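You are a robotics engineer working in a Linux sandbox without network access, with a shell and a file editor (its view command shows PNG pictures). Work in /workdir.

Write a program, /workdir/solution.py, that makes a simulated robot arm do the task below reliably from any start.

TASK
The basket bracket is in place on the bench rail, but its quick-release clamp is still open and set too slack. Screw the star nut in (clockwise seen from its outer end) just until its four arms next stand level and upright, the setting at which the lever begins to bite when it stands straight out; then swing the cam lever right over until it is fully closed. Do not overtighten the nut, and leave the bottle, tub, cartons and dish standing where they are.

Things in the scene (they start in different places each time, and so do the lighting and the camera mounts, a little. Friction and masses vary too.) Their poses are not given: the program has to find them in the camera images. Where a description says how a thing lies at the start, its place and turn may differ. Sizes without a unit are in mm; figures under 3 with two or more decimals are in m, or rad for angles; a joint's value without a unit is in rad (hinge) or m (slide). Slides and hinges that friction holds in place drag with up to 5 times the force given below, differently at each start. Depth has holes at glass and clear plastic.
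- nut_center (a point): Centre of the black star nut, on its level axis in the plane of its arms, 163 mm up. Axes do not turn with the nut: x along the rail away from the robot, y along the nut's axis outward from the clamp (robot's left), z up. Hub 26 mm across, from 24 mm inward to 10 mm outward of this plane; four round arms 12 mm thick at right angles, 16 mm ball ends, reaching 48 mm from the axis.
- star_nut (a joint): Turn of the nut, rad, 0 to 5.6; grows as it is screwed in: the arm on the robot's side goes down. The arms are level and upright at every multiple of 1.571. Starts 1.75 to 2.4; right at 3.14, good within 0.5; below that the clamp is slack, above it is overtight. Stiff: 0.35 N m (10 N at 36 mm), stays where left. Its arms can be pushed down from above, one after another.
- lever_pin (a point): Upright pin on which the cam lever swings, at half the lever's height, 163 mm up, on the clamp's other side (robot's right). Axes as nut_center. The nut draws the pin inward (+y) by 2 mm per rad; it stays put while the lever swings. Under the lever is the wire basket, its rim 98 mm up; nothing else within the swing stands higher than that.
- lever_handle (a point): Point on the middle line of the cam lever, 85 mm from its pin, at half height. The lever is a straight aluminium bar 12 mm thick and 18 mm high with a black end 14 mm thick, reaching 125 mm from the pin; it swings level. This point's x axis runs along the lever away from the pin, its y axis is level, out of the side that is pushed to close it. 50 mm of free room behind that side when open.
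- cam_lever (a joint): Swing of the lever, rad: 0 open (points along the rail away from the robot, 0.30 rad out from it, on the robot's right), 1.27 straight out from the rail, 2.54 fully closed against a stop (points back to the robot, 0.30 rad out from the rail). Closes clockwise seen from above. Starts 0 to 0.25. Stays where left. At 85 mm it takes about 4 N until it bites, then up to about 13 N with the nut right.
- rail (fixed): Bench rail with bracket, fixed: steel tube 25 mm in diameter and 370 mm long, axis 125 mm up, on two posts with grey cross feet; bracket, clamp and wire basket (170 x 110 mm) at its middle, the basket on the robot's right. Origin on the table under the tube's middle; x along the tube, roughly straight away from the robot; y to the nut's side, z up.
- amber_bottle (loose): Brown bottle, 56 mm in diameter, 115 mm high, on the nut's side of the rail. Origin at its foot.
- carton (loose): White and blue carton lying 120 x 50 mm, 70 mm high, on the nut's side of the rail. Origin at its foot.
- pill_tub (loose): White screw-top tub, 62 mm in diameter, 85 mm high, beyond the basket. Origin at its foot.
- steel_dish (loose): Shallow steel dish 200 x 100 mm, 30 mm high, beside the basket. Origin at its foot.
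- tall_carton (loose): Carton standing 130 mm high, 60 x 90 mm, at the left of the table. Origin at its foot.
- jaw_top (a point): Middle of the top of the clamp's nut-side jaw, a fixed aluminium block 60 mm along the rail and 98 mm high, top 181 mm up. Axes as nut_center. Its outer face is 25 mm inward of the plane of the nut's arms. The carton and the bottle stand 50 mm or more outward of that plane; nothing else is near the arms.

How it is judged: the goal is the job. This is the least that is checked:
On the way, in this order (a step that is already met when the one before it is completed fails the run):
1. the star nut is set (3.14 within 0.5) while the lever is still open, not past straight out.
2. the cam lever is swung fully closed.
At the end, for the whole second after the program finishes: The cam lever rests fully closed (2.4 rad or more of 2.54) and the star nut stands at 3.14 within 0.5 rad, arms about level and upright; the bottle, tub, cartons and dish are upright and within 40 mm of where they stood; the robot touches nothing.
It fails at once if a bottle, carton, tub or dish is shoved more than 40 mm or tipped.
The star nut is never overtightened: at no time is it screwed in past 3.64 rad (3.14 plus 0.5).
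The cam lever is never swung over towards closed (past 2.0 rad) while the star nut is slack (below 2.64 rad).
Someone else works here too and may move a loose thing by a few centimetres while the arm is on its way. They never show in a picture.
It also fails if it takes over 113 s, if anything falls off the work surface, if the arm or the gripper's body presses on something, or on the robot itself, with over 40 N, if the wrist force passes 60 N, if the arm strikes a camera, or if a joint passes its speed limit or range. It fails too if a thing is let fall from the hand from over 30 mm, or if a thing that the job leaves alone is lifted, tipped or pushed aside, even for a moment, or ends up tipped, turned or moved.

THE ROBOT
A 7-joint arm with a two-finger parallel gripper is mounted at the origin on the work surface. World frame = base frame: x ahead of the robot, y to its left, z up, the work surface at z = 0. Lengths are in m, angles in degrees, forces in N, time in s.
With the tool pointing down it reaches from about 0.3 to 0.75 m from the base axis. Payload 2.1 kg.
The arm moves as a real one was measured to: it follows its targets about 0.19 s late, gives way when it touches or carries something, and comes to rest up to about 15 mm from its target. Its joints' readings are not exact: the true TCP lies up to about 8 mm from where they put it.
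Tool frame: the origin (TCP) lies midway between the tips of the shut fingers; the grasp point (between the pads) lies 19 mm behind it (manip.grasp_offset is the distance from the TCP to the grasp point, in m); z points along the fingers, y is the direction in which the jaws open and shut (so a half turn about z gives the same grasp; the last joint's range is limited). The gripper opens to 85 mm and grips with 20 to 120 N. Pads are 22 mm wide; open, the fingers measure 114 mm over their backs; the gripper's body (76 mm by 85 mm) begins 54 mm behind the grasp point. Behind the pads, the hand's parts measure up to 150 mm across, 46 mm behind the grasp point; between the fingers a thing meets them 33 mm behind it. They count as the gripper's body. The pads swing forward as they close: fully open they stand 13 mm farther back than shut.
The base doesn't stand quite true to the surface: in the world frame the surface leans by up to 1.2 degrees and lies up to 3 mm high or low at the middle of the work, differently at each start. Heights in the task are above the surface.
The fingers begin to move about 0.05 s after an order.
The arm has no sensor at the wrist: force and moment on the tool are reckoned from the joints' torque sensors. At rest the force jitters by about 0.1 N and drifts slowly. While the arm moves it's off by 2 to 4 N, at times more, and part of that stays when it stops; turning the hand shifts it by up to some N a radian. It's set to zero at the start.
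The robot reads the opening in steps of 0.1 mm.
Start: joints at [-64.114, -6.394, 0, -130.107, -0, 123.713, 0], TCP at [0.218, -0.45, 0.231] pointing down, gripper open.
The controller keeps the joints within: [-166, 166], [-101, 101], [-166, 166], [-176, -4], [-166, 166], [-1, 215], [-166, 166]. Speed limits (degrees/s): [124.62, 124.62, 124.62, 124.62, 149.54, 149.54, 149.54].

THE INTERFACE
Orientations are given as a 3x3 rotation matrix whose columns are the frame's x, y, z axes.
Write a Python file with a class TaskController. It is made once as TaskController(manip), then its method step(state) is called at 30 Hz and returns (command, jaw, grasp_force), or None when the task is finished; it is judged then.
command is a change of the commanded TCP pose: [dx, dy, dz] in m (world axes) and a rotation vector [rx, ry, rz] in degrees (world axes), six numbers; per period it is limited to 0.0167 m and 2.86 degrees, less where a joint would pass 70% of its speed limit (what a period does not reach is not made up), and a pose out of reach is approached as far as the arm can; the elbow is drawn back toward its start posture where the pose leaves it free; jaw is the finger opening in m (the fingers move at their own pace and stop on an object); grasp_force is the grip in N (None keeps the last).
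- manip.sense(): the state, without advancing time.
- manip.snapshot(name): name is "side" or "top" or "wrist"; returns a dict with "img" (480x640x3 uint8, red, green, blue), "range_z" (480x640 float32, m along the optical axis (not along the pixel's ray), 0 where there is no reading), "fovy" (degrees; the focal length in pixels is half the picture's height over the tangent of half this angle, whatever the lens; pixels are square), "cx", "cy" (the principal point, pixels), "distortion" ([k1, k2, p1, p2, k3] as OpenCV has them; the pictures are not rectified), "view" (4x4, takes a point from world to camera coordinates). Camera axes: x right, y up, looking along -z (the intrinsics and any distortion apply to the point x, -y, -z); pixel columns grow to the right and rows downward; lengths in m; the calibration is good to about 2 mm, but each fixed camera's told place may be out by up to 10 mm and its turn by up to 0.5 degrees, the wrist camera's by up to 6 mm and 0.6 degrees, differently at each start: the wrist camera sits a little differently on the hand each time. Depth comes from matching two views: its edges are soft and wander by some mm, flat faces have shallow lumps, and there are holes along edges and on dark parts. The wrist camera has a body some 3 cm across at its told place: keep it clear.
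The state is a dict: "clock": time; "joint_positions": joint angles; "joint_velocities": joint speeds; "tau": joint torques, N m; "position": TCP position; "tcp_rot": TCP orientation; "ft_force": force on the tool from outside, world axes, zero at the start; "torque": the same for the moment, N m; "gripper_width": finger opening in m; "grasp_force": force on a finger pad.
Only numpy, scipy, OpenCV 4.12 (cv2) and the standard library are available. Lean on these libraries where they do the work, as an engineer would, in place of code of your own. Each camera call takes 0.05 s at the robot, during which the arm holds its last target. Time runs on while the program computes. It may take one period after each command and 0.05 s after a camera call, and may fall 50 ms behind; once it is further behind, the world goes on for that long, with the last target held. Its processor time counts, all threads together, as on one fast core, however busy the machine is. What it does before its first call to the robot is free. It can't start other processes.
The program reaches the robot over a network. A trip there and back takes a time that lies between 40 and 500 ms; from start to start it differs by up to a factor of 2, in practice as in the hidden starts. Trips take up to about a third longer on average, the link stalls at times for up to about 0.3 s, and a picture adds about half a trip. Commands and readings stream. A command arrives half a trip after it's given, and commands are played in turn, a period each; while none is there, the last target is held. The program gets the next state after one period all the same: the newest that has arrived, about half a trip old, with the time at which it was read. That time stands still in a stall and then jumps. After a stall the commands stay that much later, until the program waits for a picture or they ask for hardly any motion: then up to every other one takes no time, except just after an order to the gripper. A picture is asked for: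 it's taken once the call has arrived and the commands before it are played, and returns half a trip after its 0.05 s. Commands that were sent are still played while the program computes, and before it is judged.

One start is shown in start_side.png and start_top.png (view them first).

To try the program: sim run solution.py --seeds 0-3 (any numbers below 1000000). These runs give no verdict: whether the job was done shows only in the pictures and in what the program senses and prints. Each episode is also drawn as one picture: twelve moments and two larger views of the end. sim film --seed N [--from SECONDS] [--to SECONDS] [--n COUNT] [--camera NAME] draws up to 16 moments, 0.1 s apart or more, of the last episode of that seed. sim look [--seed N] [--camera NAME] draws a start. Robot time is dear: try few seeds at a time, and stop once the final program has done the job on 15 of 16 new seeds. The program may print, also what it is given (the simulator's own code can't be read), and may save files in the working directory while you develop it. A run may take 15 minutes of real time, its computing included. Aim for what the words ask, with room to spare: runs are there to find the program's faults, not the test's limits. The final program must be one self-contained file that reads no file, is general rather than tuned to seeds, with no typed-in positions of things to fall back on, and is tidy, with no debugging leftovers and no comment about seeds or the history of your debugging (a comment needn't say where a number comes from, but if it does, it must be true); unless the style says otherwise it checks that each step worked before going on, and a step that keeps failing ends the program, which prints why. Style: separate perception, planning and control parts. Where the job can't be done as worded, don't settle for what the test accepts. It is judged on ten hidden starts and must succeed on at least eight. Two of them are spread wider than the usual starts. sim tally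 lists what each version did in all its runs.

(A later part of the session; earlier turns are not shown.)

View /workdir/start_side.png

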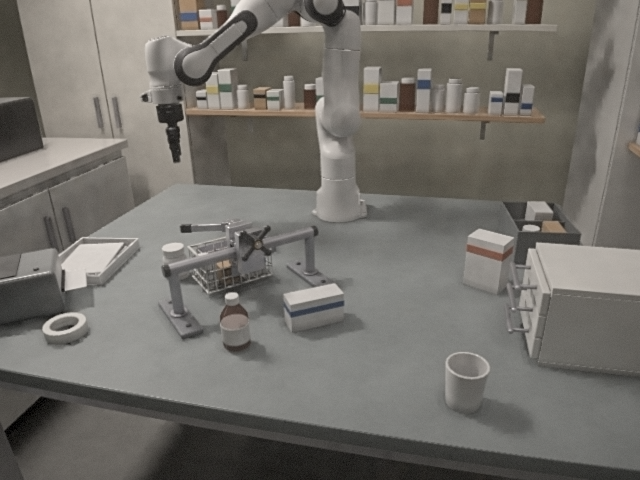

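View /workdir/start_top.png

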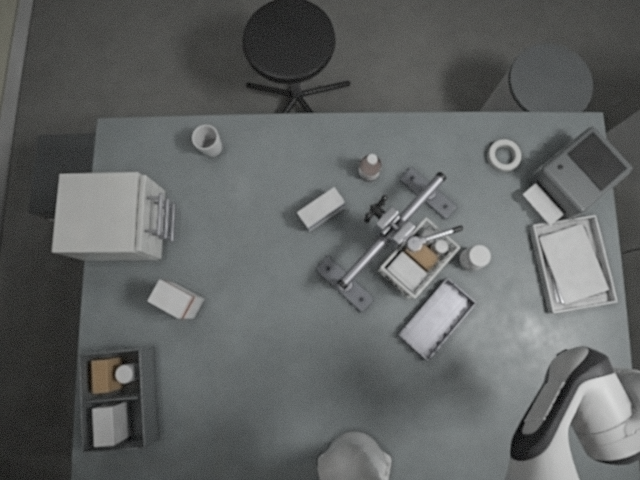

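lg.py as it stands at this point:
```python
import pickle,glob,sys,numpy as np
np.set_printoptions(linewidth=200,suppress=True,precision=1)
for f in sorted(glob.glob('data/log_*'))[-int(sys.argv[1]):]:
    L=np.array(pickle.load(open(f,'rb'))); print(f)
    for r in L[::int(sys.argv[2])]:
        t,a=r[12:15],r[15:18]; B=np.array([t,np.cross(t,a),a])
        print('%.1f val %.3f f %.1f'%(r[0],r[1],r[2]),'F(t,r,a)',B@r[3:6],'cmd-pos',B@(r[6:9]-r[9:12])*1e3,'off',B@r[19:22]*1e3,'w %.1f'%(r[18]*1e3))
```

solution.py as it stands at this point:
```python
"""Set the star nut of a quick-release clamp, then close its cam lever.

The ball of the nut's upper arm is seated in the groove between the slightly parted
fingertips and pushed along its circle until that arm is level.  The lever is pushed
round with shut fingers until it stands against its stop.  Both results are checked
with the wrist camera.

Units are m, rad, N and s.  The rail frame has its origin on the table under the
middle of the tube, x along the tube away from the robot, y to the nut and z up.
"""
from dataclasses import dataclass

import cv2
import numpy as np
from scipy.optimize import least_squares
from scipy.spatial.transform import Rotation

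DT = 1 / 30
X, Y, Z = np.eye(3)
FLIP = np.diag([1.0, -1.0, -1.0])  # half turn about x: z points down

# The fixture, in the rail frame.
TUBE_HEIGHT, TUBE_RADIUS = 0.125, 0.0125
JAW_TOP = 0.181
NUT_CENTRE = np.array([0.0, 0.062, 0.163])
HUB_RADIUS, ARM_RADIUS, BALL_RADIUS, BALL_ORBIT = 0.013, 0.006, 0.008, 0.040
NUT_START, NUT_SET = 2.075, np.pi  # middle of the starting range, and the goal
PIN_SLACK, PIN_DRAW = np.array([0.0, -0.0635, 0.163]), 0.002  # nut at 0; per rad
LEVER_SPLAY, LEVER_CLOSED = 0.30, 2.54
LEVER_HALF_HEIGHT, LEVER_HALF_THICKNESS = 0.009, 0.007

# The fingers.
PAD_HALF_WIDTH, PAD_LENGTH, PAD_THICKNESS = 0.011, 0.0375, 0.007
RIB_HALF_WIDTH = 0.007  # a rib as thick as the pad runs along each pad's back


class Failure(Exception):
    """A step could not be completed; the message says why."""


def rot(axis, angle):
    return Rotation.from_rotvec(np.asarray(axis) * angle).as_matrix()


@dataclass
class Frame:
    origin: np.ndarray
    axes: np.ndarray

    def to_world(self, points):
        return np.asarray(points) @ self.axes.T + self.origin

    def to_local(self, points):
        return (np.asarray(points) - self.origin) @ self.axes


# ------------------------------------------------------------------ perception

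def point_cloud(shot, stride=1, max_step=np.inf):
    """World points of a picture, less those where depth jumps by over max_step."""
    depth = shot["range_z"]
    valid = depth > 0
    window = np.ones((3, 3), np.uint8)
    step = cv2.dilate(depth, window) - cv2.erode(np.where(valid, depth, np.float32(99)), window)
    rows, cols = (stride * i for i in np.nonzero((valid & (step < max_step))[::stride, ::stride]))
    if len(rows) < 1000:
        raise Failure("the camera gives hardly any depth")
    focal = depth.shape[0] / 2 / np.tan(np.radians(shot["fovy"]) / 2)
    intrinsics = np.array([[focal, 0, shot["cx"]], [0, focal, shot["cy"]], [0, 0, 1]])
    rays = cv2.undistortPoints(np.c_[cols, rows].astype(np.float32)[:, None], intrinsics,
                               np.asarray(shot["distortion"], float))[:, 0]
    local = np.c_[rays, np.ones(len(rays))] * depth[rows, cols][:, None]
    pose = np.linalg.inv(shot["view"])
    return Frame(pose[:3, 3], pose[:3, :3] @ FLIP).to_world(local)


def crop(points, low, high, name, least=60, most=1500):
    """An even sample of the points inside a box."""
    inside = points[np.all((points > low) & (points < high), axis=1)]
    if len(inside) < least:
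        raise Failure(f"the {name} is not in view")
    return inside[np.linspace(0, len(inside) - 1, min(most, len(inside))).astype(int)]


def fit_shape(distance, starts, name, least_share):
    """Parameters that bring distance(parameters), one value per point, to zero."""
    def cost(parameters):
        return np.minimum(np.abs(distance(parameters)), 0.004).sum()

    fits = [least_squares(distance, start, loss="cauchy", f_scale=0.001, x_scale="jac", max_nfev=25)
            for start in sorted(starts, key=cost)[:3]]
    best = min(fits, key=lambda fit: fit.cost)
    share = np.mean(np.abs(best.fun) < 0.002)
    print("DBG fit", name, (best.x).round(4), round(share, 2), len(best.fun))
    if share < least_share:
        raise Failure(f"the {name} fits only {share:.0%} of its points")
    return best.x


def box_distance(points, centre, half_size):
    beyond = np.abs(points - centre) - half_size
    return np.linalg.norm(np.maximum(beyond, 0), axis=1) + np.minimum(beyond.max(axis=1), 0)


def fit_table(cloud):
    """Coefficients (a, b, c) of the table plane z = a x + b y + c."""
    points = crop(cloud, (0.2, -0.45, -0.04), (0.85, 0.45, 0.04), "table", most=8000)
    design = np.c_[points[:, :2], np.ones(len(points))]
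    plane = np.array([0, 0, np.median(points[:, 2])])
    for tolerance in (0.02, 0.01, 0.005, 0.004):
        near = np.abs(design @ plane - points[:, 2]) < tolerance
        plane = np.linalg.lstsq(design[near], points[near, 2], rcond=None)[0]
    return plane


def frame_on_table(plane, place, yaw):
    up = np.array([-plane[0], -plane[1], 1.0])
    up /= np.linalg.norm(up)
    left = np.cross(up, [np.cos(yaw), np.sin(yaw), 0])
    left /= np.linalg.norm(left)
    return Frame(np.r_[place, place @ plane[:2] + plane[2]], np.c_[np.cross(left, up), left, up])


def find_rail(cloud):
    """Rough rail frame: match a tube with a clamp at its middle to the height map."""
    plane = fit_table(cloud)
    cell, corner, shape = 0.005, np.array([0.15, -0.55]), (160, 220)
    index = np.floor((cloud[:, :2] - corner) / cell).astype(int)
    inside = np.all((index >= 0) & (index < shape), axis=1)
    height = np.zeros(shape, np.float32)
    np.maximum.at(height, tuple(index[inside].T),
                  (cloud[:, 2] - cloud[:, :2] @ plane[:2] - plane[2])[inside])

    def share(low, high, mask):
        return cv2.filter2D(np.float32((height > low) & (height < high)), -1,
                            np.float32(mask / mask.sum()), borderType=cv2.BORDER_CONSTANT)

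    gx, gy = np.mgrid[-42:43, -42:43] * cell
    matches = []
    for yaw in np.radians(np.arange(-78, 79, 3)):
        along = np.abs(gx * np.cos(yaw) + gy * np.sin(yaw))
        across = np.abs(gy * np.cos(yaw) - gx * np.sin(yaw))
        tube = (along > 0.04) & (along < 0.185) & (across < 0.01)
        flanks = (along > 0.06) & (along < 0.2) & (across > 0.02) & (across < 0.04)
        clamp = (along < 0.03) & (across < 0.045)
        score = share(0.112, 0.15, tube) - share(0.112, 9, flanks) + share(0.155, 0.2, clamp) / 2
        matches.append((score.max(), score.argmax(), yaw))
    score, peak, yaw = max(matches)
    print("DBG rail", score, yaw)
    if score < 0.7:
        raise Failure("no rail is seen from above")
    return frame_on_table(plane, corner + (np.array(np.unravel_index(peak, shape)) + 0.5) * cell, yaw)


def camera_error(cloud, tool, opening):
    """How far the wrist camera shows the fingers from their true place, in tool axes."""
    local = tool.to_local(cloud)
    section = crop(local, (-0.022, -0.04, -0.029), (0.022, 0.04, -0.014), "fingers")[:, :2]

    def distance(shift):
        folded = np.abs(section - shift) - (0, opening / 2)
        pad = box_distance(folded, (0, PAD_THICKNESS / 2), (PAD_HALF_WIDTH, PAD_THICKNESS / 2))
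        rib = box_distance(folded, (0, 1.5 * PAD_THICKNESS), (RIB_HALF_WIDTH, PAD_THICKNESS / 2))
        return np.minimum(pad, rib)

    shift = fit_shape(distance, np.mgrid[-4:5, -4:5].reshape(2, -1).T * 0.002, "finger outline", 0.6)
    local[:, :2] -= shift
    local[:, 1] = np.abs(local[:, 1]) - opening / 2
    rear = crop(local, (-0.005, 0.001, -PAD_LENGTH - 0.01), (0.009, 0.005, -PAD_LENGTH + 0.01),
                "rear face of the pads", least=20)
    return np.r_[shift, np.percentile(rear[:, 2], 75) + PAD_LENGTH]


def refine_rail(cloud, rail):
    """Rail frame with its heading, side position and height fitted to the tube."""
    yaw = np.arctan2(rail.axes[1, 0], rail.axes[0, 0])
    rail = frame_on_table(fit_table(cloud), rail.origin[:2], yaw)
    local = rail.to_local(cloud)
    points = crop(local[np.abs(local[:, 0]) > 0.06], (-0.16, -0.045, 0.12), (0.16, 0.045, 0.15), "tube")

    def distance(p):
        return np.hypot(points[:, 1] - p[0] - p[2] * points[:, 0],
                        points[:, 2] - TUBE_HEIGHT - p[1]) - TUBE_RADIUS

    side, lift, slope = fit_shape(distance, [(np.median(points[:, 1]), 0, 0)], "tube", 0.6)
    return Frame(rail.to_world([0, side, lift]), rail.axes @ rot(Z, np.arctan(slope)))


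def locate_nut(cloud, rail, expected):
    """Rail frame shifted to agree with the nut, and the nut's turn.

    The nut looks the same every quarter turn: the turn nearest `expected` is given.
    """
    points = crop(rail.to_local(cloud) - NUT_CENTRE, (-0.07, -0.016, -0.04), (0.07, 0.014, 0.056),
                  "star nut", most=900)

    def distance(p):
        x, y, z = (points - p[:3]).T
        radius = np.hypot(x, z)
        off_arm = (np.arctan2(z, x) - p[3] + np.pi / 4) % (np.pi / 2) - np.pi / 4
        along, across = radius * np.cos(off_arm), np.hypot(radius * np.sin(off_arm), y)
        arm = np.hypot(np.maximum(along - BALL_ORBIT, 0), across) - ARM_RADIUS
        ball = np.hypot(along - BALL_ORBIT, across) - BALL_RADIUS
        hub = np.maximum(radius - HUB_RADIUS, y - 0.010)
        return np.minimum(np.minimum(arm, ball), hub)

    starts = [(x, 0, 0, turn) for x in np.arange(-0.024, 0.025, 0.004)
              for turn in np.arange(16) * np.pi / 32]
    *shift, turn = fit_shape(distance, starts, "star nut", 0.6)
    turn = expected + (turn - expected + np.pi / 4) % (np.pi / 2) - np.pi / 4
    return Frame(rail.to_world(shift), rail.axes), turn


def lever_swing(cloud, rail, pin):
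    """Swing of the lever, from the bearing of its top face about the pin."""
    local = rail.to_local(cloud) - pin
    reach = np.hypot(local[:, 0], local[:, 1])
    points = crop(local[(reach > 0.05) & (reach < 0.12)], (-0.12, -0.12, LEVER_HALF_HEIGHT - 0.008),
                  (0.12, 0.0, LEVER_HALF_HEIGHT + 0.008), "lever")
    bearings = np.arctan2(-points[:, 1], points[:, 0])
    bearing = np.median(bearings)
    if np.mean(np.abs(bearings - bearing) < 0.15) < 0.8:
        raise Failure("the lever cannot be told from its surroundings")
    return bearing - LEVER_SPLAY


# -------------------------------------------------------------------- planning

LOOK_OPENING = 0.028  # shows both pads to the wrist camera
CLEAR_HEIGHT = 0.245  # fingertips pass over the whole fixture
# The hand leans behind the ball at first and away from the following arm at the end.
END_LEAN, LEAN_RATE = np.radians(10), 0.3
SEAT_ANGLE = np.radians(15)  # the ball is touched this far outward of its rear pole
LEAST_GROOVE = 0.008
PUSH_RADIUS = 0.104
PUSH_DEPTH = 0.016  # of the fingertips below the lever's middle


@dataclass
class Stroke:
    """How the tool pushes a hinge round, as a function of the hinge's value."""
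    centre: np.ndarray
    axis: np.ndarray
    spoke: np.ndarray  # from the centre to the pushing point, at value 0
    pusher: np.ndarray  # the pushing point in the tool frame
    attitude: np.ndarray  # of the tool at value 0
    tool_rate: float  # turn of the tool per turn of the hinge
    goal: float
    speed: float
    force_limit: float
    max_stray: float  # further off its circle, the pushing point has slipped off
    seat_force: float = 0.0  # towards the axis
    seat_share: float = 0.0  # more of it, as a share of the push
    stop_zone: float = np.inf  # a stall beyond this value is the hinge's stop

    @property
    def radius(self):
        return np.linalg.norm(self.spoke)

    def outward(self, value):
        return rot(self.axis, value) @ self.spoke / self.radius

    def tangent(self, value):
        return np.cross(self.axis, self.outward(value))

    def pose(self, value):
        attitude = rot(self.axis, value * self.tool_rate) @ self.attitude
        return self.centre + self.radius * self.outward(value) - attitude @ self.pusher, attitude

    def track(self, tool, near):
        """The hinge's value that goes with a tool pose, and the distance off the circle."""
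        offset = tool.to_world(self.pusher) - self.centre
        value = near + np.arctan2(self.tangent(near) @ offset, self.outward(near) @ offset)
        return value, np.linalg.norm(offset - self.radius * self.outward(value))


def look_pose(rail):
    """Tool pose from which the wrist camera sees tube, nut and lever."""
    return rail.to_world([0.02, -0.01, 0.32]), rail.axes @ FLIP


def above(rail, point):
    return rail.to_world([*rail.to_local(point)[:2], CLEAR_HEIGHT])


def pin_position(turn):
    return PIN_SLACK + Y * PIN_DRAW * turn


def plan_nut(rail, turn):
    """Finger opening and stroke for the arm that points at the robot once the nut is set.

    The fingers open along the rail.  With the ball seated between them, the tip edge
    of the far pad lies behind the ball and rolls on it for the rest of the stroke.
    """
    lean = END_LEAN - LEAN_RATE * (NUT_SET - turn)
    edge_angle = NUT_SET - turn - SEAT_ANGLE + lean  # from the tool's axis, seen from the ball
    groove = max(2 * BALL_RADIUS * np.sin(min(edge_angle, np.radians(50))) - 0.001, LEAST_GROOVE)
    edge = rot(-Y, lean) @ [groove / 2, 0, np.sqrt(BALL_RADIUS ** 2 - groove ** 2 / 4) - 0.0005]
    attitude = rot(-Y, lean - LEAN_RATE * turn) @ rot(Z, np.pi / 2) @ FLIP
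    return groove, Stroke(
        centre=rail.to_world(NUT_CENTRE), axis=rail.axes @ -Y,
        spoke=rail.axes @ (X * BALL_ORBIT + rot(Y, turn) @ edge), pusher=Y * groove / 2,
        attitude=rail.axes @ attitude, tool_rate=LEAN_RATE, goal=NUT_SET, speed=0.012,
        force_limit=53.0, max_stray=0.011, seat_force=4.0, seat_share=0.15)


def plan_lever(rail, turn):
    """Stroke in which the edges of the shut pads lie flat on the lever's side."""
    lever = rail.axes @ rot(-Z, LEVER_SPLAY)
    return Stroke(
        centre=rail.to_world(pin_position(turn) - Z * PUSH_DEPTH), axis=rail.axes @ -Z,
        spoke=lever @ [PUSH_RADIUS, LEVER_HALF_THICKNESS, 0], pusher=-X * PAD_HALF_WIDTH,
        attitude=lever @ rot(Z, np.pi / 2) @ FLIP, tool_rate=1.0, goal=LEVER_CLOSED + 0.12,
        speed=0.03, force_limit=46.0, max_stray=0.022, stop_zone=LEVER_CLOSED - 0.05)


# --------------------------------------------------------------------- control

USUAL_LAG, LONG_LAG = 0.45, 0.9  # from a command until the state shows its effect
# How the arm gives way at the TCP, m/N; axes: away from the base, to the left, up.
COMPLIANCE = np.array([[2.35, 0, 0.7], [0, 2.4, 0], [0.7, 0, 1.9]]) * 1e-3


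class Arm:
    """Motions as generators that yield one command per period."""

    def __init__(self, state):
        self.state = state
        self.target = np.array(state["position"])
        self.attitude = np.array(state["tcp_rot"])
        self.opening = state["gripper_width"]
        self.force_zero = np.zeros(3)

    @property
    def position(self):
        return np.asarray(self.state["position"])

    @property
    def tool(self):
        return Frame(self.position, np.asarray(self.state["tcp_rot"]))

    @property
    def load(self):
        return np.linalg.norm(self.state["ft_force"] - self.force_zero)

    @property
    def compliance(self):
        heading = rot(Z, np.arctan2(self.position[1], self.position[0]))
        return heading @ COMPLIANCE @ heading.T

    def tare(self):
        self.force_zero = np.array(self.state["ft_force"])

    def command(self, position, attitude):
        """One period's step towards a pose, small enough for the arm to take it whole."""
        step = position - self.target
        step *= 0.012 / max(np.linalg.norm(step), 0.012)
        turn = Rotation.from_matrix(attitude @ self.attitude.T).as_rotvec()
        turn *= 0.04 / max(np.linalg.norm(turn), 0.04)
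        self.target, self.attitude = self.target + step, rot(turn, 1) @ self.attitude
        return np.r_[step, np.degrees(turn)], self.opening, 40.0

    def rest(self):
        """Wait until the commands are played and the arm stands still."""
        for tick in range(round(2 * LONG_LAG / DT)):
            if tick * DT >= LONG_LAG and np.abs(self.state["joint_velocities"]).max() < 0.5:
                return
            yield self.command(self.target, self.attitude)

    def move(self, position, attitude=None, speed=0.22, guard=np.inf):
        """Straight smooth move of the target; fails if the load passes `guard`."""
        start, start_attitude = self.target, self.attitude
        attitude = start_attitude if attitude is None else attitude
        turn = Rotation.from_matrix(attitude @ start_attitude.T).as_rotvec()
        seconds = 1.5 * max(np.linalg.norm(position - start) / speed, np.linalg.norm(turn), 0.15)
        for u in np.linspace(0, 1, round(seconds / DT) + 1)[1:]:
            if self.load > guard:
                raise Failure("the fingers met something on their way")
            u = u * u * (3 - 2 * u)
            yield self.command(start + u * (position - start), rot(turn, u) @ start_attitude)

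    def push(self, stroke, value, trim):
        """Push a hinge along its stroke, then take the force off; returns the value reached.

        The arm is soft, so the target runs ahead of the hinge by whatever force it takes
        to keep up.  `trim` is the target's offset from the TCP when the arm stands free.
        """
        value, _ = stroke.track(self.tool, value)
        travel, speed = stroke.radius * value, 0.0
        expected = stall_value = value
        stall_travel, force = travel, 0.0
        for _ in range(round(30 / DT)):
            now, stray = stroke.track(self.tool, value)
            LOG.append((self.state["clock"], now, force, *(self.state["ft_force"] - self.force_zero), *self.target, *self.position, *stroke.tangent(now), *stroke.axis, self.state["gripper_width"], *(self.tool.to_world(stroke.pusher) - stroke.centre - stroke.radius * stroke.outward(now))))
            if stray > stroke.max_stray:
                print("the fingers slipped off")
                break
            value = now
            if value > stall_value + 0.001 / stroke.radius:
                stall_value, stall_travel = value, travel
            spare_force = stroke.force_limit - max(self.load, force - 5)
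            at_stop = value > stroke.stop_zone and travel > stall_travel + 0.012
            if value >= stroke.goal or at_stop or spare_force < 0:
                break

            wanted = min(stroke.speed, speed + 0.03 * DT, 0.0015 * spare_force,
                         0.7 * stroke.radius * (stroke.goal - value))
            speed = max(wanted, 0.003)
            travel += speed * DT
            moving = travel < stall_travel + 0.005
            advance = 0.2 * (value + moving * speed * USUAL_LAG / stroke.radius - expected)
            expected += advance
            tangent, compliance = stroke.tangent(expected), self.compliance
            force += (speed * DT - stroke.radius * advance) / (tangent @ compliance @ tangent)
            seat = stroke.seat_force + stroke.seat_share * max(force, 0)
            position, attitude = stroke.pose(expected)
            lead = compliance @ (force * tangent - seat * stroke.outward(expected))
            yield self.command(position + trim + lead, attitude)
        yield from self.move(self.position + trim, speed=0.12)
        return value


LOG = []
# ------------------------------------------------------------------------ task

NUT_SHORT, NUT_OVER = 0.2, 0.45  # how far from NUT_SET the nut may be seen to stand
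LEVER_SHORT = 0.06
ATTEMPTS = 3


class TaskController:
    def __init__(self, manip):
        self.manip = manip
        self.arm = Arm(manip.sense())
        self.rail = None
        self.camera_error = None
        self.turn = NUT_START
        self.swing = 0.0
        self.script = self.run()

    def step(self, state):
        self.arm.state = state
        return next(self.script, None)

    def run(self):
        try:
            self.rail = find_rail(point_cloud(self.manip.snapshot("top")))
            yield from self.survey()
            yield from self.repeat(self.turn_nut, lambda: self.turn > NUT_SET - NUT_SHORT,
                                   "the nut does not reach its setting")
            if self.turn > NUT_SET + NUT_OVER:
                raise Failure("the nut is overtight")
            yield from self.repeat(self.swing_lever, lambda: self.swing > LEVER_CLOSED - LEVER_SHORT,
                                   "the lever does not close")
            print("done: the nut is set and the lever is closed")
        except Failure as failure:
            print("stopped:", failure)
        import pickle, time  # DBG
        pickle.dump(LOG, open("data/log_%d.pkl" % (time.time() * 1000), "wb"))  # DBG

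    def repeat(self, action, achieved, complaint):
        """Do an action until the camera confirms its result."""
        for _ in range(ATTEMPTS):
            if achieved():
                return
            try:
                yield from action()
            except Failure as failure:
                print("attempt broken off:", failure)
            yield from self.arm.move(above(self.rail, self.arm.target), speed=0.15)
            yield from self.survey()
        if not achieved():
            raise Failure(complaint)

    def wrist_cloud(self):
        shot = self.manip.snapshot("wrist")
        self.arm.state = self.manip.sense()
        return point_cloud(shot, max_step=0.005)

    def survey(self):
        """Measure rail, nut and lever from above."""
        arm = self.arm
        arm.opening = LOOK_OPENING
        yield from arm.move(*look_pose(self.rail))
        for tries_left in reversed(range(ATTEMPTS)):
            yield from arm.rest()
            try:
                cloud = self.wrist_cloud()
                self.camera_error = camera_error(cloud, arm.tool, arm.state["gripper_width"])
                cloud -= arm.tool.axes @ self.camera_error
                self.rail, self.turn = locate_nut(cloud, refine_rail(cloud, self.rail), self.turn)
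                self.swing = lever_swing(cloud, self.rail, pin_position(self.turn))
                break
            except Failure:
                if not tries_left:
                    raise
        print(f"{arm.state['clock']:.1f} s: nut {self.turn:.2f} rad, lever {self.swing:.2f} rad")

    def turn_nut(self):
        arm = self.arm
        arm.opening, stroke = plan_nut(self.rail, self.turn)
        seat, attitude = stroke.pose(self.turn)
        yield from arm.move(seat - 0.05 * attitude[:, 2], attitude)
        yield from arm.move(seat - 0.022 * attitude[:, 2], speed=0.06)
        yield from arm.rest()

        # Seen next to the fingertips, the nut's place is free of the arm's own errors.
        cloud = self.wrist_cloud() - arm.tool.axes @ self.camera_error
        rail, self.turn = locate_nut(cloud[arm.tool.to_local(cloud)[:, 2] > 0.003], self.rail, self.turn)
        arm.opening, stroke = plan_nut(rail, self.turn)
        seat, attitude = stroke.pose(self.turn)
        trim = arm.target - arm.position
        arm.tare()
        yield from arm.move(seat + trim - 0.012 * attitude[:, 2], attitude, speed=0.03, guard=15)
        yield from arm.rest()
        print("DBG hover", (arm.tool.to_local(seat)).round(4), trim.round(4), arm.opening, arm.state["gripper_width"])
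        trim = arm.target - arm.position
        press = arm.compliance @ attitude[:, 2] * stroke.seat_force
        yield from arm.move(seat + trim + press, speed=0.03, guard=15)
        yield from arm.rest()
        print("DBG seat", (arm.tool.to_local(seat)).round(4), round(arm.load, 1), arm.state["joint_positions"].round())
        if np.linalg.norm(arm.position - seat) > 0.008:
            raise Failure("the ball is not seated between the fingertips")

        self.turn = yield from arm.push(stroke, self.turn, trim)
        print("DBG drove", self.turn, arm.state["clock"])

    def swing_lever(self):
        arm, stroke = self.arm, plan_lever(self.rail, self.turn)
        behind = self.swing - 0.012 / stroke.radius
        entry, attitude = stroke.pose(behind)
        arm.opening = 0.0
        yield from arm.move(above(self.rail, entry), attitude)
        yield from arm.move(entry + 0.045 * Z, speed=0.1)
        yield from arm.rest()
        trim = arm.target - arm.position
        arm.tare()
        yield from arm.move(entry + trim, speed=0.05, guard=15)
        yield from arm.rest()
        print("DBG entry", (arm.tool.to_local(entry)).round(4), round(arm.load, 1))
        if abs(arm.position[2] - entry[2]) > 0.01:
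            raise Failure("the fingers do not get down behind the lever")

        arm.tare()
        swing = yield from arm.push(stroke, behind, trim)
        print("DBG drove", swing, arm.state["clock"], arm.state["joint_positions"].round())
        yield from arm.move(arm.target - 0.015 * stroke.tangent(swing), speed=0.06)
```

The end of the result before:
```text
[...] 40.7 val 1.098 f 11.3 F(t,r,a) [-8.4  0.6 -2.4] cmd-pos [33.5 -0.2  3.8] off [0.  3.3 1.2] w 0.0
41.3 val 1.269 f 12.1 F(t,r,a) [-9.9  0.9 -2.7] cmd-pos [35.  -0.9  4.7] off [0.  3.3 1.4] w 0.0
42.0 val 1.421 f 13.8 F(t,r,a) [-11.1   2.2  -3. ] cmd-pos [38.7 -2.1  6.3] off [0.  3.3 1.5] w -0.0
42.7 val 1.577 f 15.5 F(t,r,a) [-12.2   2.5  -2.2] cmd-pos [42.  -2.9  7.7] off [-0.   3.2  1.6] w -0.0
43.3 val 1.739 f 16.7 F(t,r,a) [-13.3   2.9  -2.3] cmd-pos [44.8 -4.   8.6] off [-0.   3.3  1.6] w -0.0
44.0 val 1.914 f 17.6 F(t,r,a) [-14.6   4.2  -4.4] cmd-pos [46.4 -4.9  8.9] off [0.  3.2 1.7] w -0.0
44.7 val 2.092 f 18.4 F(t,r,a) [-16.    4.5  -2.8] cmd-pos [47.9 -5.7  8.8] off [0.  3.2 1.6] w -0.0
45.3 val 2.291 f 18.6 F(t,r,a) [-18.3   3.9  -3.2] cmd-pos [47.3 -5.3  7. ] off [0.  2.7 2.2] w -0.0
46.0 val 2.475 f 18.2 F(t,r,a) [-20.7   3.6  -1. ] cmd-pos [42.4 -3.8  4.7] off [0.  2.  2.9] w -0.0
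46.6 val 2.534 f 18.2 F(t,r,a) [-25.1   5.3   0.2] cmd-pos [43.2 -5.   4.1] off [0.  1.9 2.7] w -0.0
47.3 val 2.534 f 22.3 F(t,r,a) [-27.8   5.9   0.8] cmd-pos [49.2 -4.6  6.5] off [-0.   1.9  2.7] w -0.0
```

```bash
cd /workdir; sed -i 's/max_stray=0.011/max_stray=0.014/' solution.py; sim run solution.py --seeds 2-7 | grep -v -E "outline|tube|drawn"; cat > lg2.py <<'E'
import pickle,glob,sys,numpy as np
for f in sorted(glob.glob('data/log_*'))[-int(sys.argv[1]):]:
    L=np.array(pickle.load(open(f,'rb')))
    if not len(L): continue
    out=f[-10:]
    for S in np.split(L,np.nonzero(np.diff(L[:,0])>2.5)[0]+1):
        r=np.cross(S[:,12:15],S[:,15:18]); ro=(r*S[:,19:22]).sum(1)*1e3; ao=(S[:,15:18]*S[:,19:22]).sum(1)*1e3
        out+=' | t %.1f-%.1f v %.2f-%.2f f %.0f F %.0f rad %.1f..%.1f ax %.1f..%.1f'%(S[0,0],S[-1,0],S[0,1],S[-1,1],S[:,2].max(),np.linalg.norm(S[:,3:6],axis=1).max(),ro.min(),ro.max(),ao.min(),ao.max())
    print(out)
E
python3 lg2.py 6
```

View /workdir/pics/film_9_1.png

```text
seed 2: ran (53.58 s, 1.65 s of it while the program computed)
  peaks (forces smoothed over 0.04 s; joint_speed as a share of its limit): {'wrist_N': 26.94, 'joint_speed': 0.4}
  printed:
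    DBG rail 1.3254458 0.05235987755982989
    DBG fit star nut [-2.300e-03  9.000e-04  2.000e-04  5.699e-01] 1.0 900
    7.7 s: nut 2.14 rad, lever 0.19 rad
    DBG fit star nut [-0.0018 -0.0007  0.0006  0.5692] 1.0 900
    DBG hover [0.0007 0.001  0.0138] [0.0034 0.0025 0.0012] 0.00821609659759806 0.008228
    DBG seat [ 0.0001 -0.      0.0003] 4.6 [   3.   17.    2. -102.   -0.  112.  -86.]
    DBG drove 3.1433527580507215 23.7417
    DBG fit star nut [0.0003 0.0011 0.0002 0.0991] 1.0 900
    28.4 s: nut 3.24 rad, lever 0.20 rad
    DBG entry [0.0017 0.0004 0.0022] 1.6
    DBG drove 2.510337418466992 47.3167 [ -10.    6.   -3. -129.   -2.  139.   60.]
    DBG fit star nut [-0.0005  0.0008  0.0002  0.1003] 1.0 900
    51.9 s: nut 3.24 rad, lever 2.55 rad
    done: the nut is set and the lever is closed
seed 3: ran (54.55 s, 1.3 s of it while the program computed)
  peaks (forces smoothed over 0.04 s; joint_speed as a share of its limit): {'wrist_N': 25.88, 'joint_speed': 0.39}
  printed:
    DBG rail 1.3627311 0.20943951023931956
    DBG fit star nut [ 6.600e-03  5.000e-04 -1.000e-04  2.437e-01] 1.0 900
    6.8 s: nut 1.81 rad, lever 0.11 rad
    DBG fit star nut [-0.0012  0.0012  0.0007  0.2482] 1.0 900
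    DBG hover [0.0011 0.0011 0.0132] [0.0036 0.0001 0.0003] 0.010898464128320913 0.01089
    DBG seat [ 0.0006 -0.0001 -0.0001] 6.6 [  -2.   13.    1. -107.   -4.  109.  -99.]
    DBG drove 3.143696080199785 24.4083
    DBG fit star nut [-0.      0.0003 -0.0003  0.0222] 1.0 900
    28.9 s: nut 3.16 rad, lever 0.11 rad
    DBG entry [0.0025 0.0007 0.0022] 1.2
    DBG drove 2.5271822799972927 48.3583 [ -18.    5.   -3. -132.   -2.  143.   42.]
    DBG fit star nut [-0.0003  0.0008 -0.0003  0.0193] 1.0 900
    53.0 s: nut 3.16 rad, lever 2.56 rad
    done: the nut is set and the lever is closed
seed 4: ran (55.14 s, 1.83 s of it while the program computed)
  peaks (forces smoothed over 0.04 s; joint_speed as a share of its limit): {'wrist_N': 30.72, 'joint_speed': 0.41}
  printed:
    DBG rail 1.2925264 -0.20943951023931956
    DBG fit star nut [ 1.420e-02  5.000e-04 -2.000e-04  5.772e-01] 1.0 900
    7.8 s: nut 2.15 rad, lever 0.09 rad
    DBG fit star nut [-0.0016  0.0015  0.0007  0.5797] 1.0 900
    DBG hover [0.0005 0.0007 0.0134] [0.0032 0.0031 0.0007] 0.008119831013525362 0.008107
    DBG seat [0.0002 0.0003 0.0003] 6.0 [   2.   14.    2. -106.   -0.  112.  -72.]
    DBG drove 3.1425061092547804 23.9083
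    DBG fit star nut [ 0.0002  0.0004 -0.0002  0.0689] 1.0 900
    28.4 s: nut 3.21 rad, lever 0.09 rad
    DBG entry [0.0008 0.0004 0.0021] 1.5
    DBG drove 2.5514183529800745 48.675 [ -12.   -4.    0. -140.   -5.  137.   80.]
    DBG fit star nut [-0.0003  0.0004 -0.0003  0.0702] 0.99 900
    53.5 s: nut 3.21 rad, lever 2.56 rad
    done: the nut is set and the lever is closed
seed 5: ran (56.08 s, 1.43 s of it while the program computed)
  peaks (forces smoothed over 0.04 s; joint_speed as a share of its limit): {'wrist_N': 32.84, 'joint_speed': 0.42}
  printed:
    DBG rail 1.2960128 -0.05235987755982989
    DBG fit star nut [ 4.200e-03  6.000e-04 -2.000e-04  2.179e-01] 1.0 900
    8.0 s: nut 1.79 rad, lever 0.10 rad
    DBG fit star nut [-2.100e-03 -2.000e-04  3.000e-04  2.203e-01] 1.0 900
    DBG hover [0.0011 0.0003 0.013 ] [ 0.0025  0.0032 -0.0003] 0.01110527802074551 0.011132
    DBG seat [ 0.001  -0.0001 -0.    ] 8.0 [  17.    9.    3. -112.    5.  109.  -67.]
    DBG drove 3.142360310731271 25.3833
    DBG fit star nut [ 0.0006  0.0008 -0.0002  0.045 ] 0.99 900
    30.0 s: nut 3.19 rad, lever 0.10 rad
    DBG entry [0.0001 0.0003 0.002 ] 1.5
    DBG drove 2.521348138421694 49.7 [   4.  -17.    3. -155.   -1.  139.   86.]
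    DBG fit star nut [-0.0003  0.0008 -0.0003  0.0438] 1.0 900
    54.4 s: nut 3.19 rad, lever 2.54 rad
    done: the nut is set and the lever is closed
seed 6: ran (56.39 s, 1.79 s of it while the program computed)
  peaks (forces smoothed over 0.04 s; joint_speed as a share of its limit): {'wrist_N': 27.61, 'joint_speed': 0.41}
  printed:
    DBG rail 1.3303869 -0.2617993877991494
    DBG fit star nut [3.000e-03 6.000e-04 0.000e+00 8.294e-01] 1.0 900
    9.0 s: nut 2.40 rad, lever 0.16 rad
    DBG fit star nut [-0.0027  0.0011  0.0011  0.823 ] 1.0 900
    DBG hover [0.0009 0.001  0.0149] [0.0025 0.0034 0.0024] 0.008 0.007986
    DBG seat [0.0005 0.0004 0.0002] 6.1 [ 13.  26.   2. -90.  -0. 112. -57.]
    DBG drove 3.1421666008099405 24.3417
    DBG fit star nut [-0.0006  0.0007 -0.0001  0.0851] 1.0 900
    30.1 s: nut 3.23 rad, lever 0.16 rad
    DBG entry [ 0.0035 -0.0014  0.0021] 2.3
    DBG drove 2.541410915828136 49.5917 [   6.    5.   -2. -128.   -4.  132.   99.]
    DBG fit star nut [ 0.0006  0.0008 -0.0001  0.0872] 1.0 900
    54.7 s: nut 3.23 rad, lever 2.55 rad
    done: the nut is set and the lever is closed
seed 7: ran (56.43 s, 1.29 s of it while the program computed)
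  peaks (forces smoothed over 0.04 s; joint_speed as a share of its limit): {'wrist_N': 26.8, 'joint_speed': 0.42}
  printed:
    DBG rail 1.2934545 -0.47123889803846897
    DBG fit star nut [ 1.260e-02  9.000e-04 -1.000e-04  3.774e-01] 0.99 900
    7.9 s: nut 1.95 rad, lever 0.23 rad
    DBG fit star nut [-3.200e-03  3.000e-04  8.000e-04  3.712e-01] 1.0 900
    DBG hover [0.0002 0.0001 0.013 ] [0.0029 0.0027 0.002 ] 0.009934514624027044 0.009922
    DBG seat [-0.0007 -0.0006  0.0009] 6.6 [  1.  34.   5. -76.   3. 101. -56.]
    DBG drove 3.1417953984919023 25.4167
    DBG fit star nut [-0.0005  0.001   0.      0.0699] 0.99 900
    30.8 s: nut 3.21 rad, lever 0.23 rad
    DBG entry [-0.0003  0.0011  0.0022] 0.5
    DBG drove 2.5360663093679996 49.8167 [  -1.    4.   -1. -131.   -3.  135.  104.]
    DBG fit star nut [ 0.0006  0.0013 -0.      0.073 ] 1.0 900
    54.8 s: nut 3.21 rad, lever 2.54 rad
    done: the nut is set and the lever is closed
6 run
592966.pkl | t 17.5-23.5 v 2.14-3.14 f 11 F 12 rad -1.3..0.2 ax -0.7..0.2 | t 34.2-46.4 v 0.10-2.51 f 30 F 28 rad -1.0..1.7 ax -2.2..-0.4
593467.pkl | t 16.7-24.2 v 1.82-3.14 f 11 F 16 rad -7.0..-0.2 ax -0.9..0.8 | t 34.9-47.5 v 0.02-2.53 f 28 F 26 rad -3.1..-1.0 ax -2.2..-0.2
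594558.pkl | t 17.8-23.7 v 2.15-3.14 f 10 F 14 rad -0.6..0.4 ax -1.3..0.2 | t 34.5-47.8 v -0.02-2.55 f 29 F 31 rad -0.5..2.4 ax -2.3..-0.3
597121.pkl | t 17.6-25.2 v 1.79-3.14 f 11 F 16 rad -6.1..-0.0 ax -2.2..1.1 | t 36.3-48.9 v -0.02-2.52 f 26 F 27 rad -0.4..2.0 ax -2.2..1.7
669283.pkl | t 18.9-24.1 v 2.40-3.14 f 11 F 13 rad -0.6..0.4 ax -0.6..0.6 | t 36.0-48.7 v 0.08-2.54 f 30 F 25 rad 1.0..6.7 ax -2.2..3.0
670618.pkl | t 16.9-25.2 v 1.92-3.14 f 10 F 11 rad -5.6..0.8 ax -3.7..-0.5 | t 36.6-49.0 v 0.11-2.54 f 27 F 24 rad -1.2..7.9 ax -2.3..5.1
```

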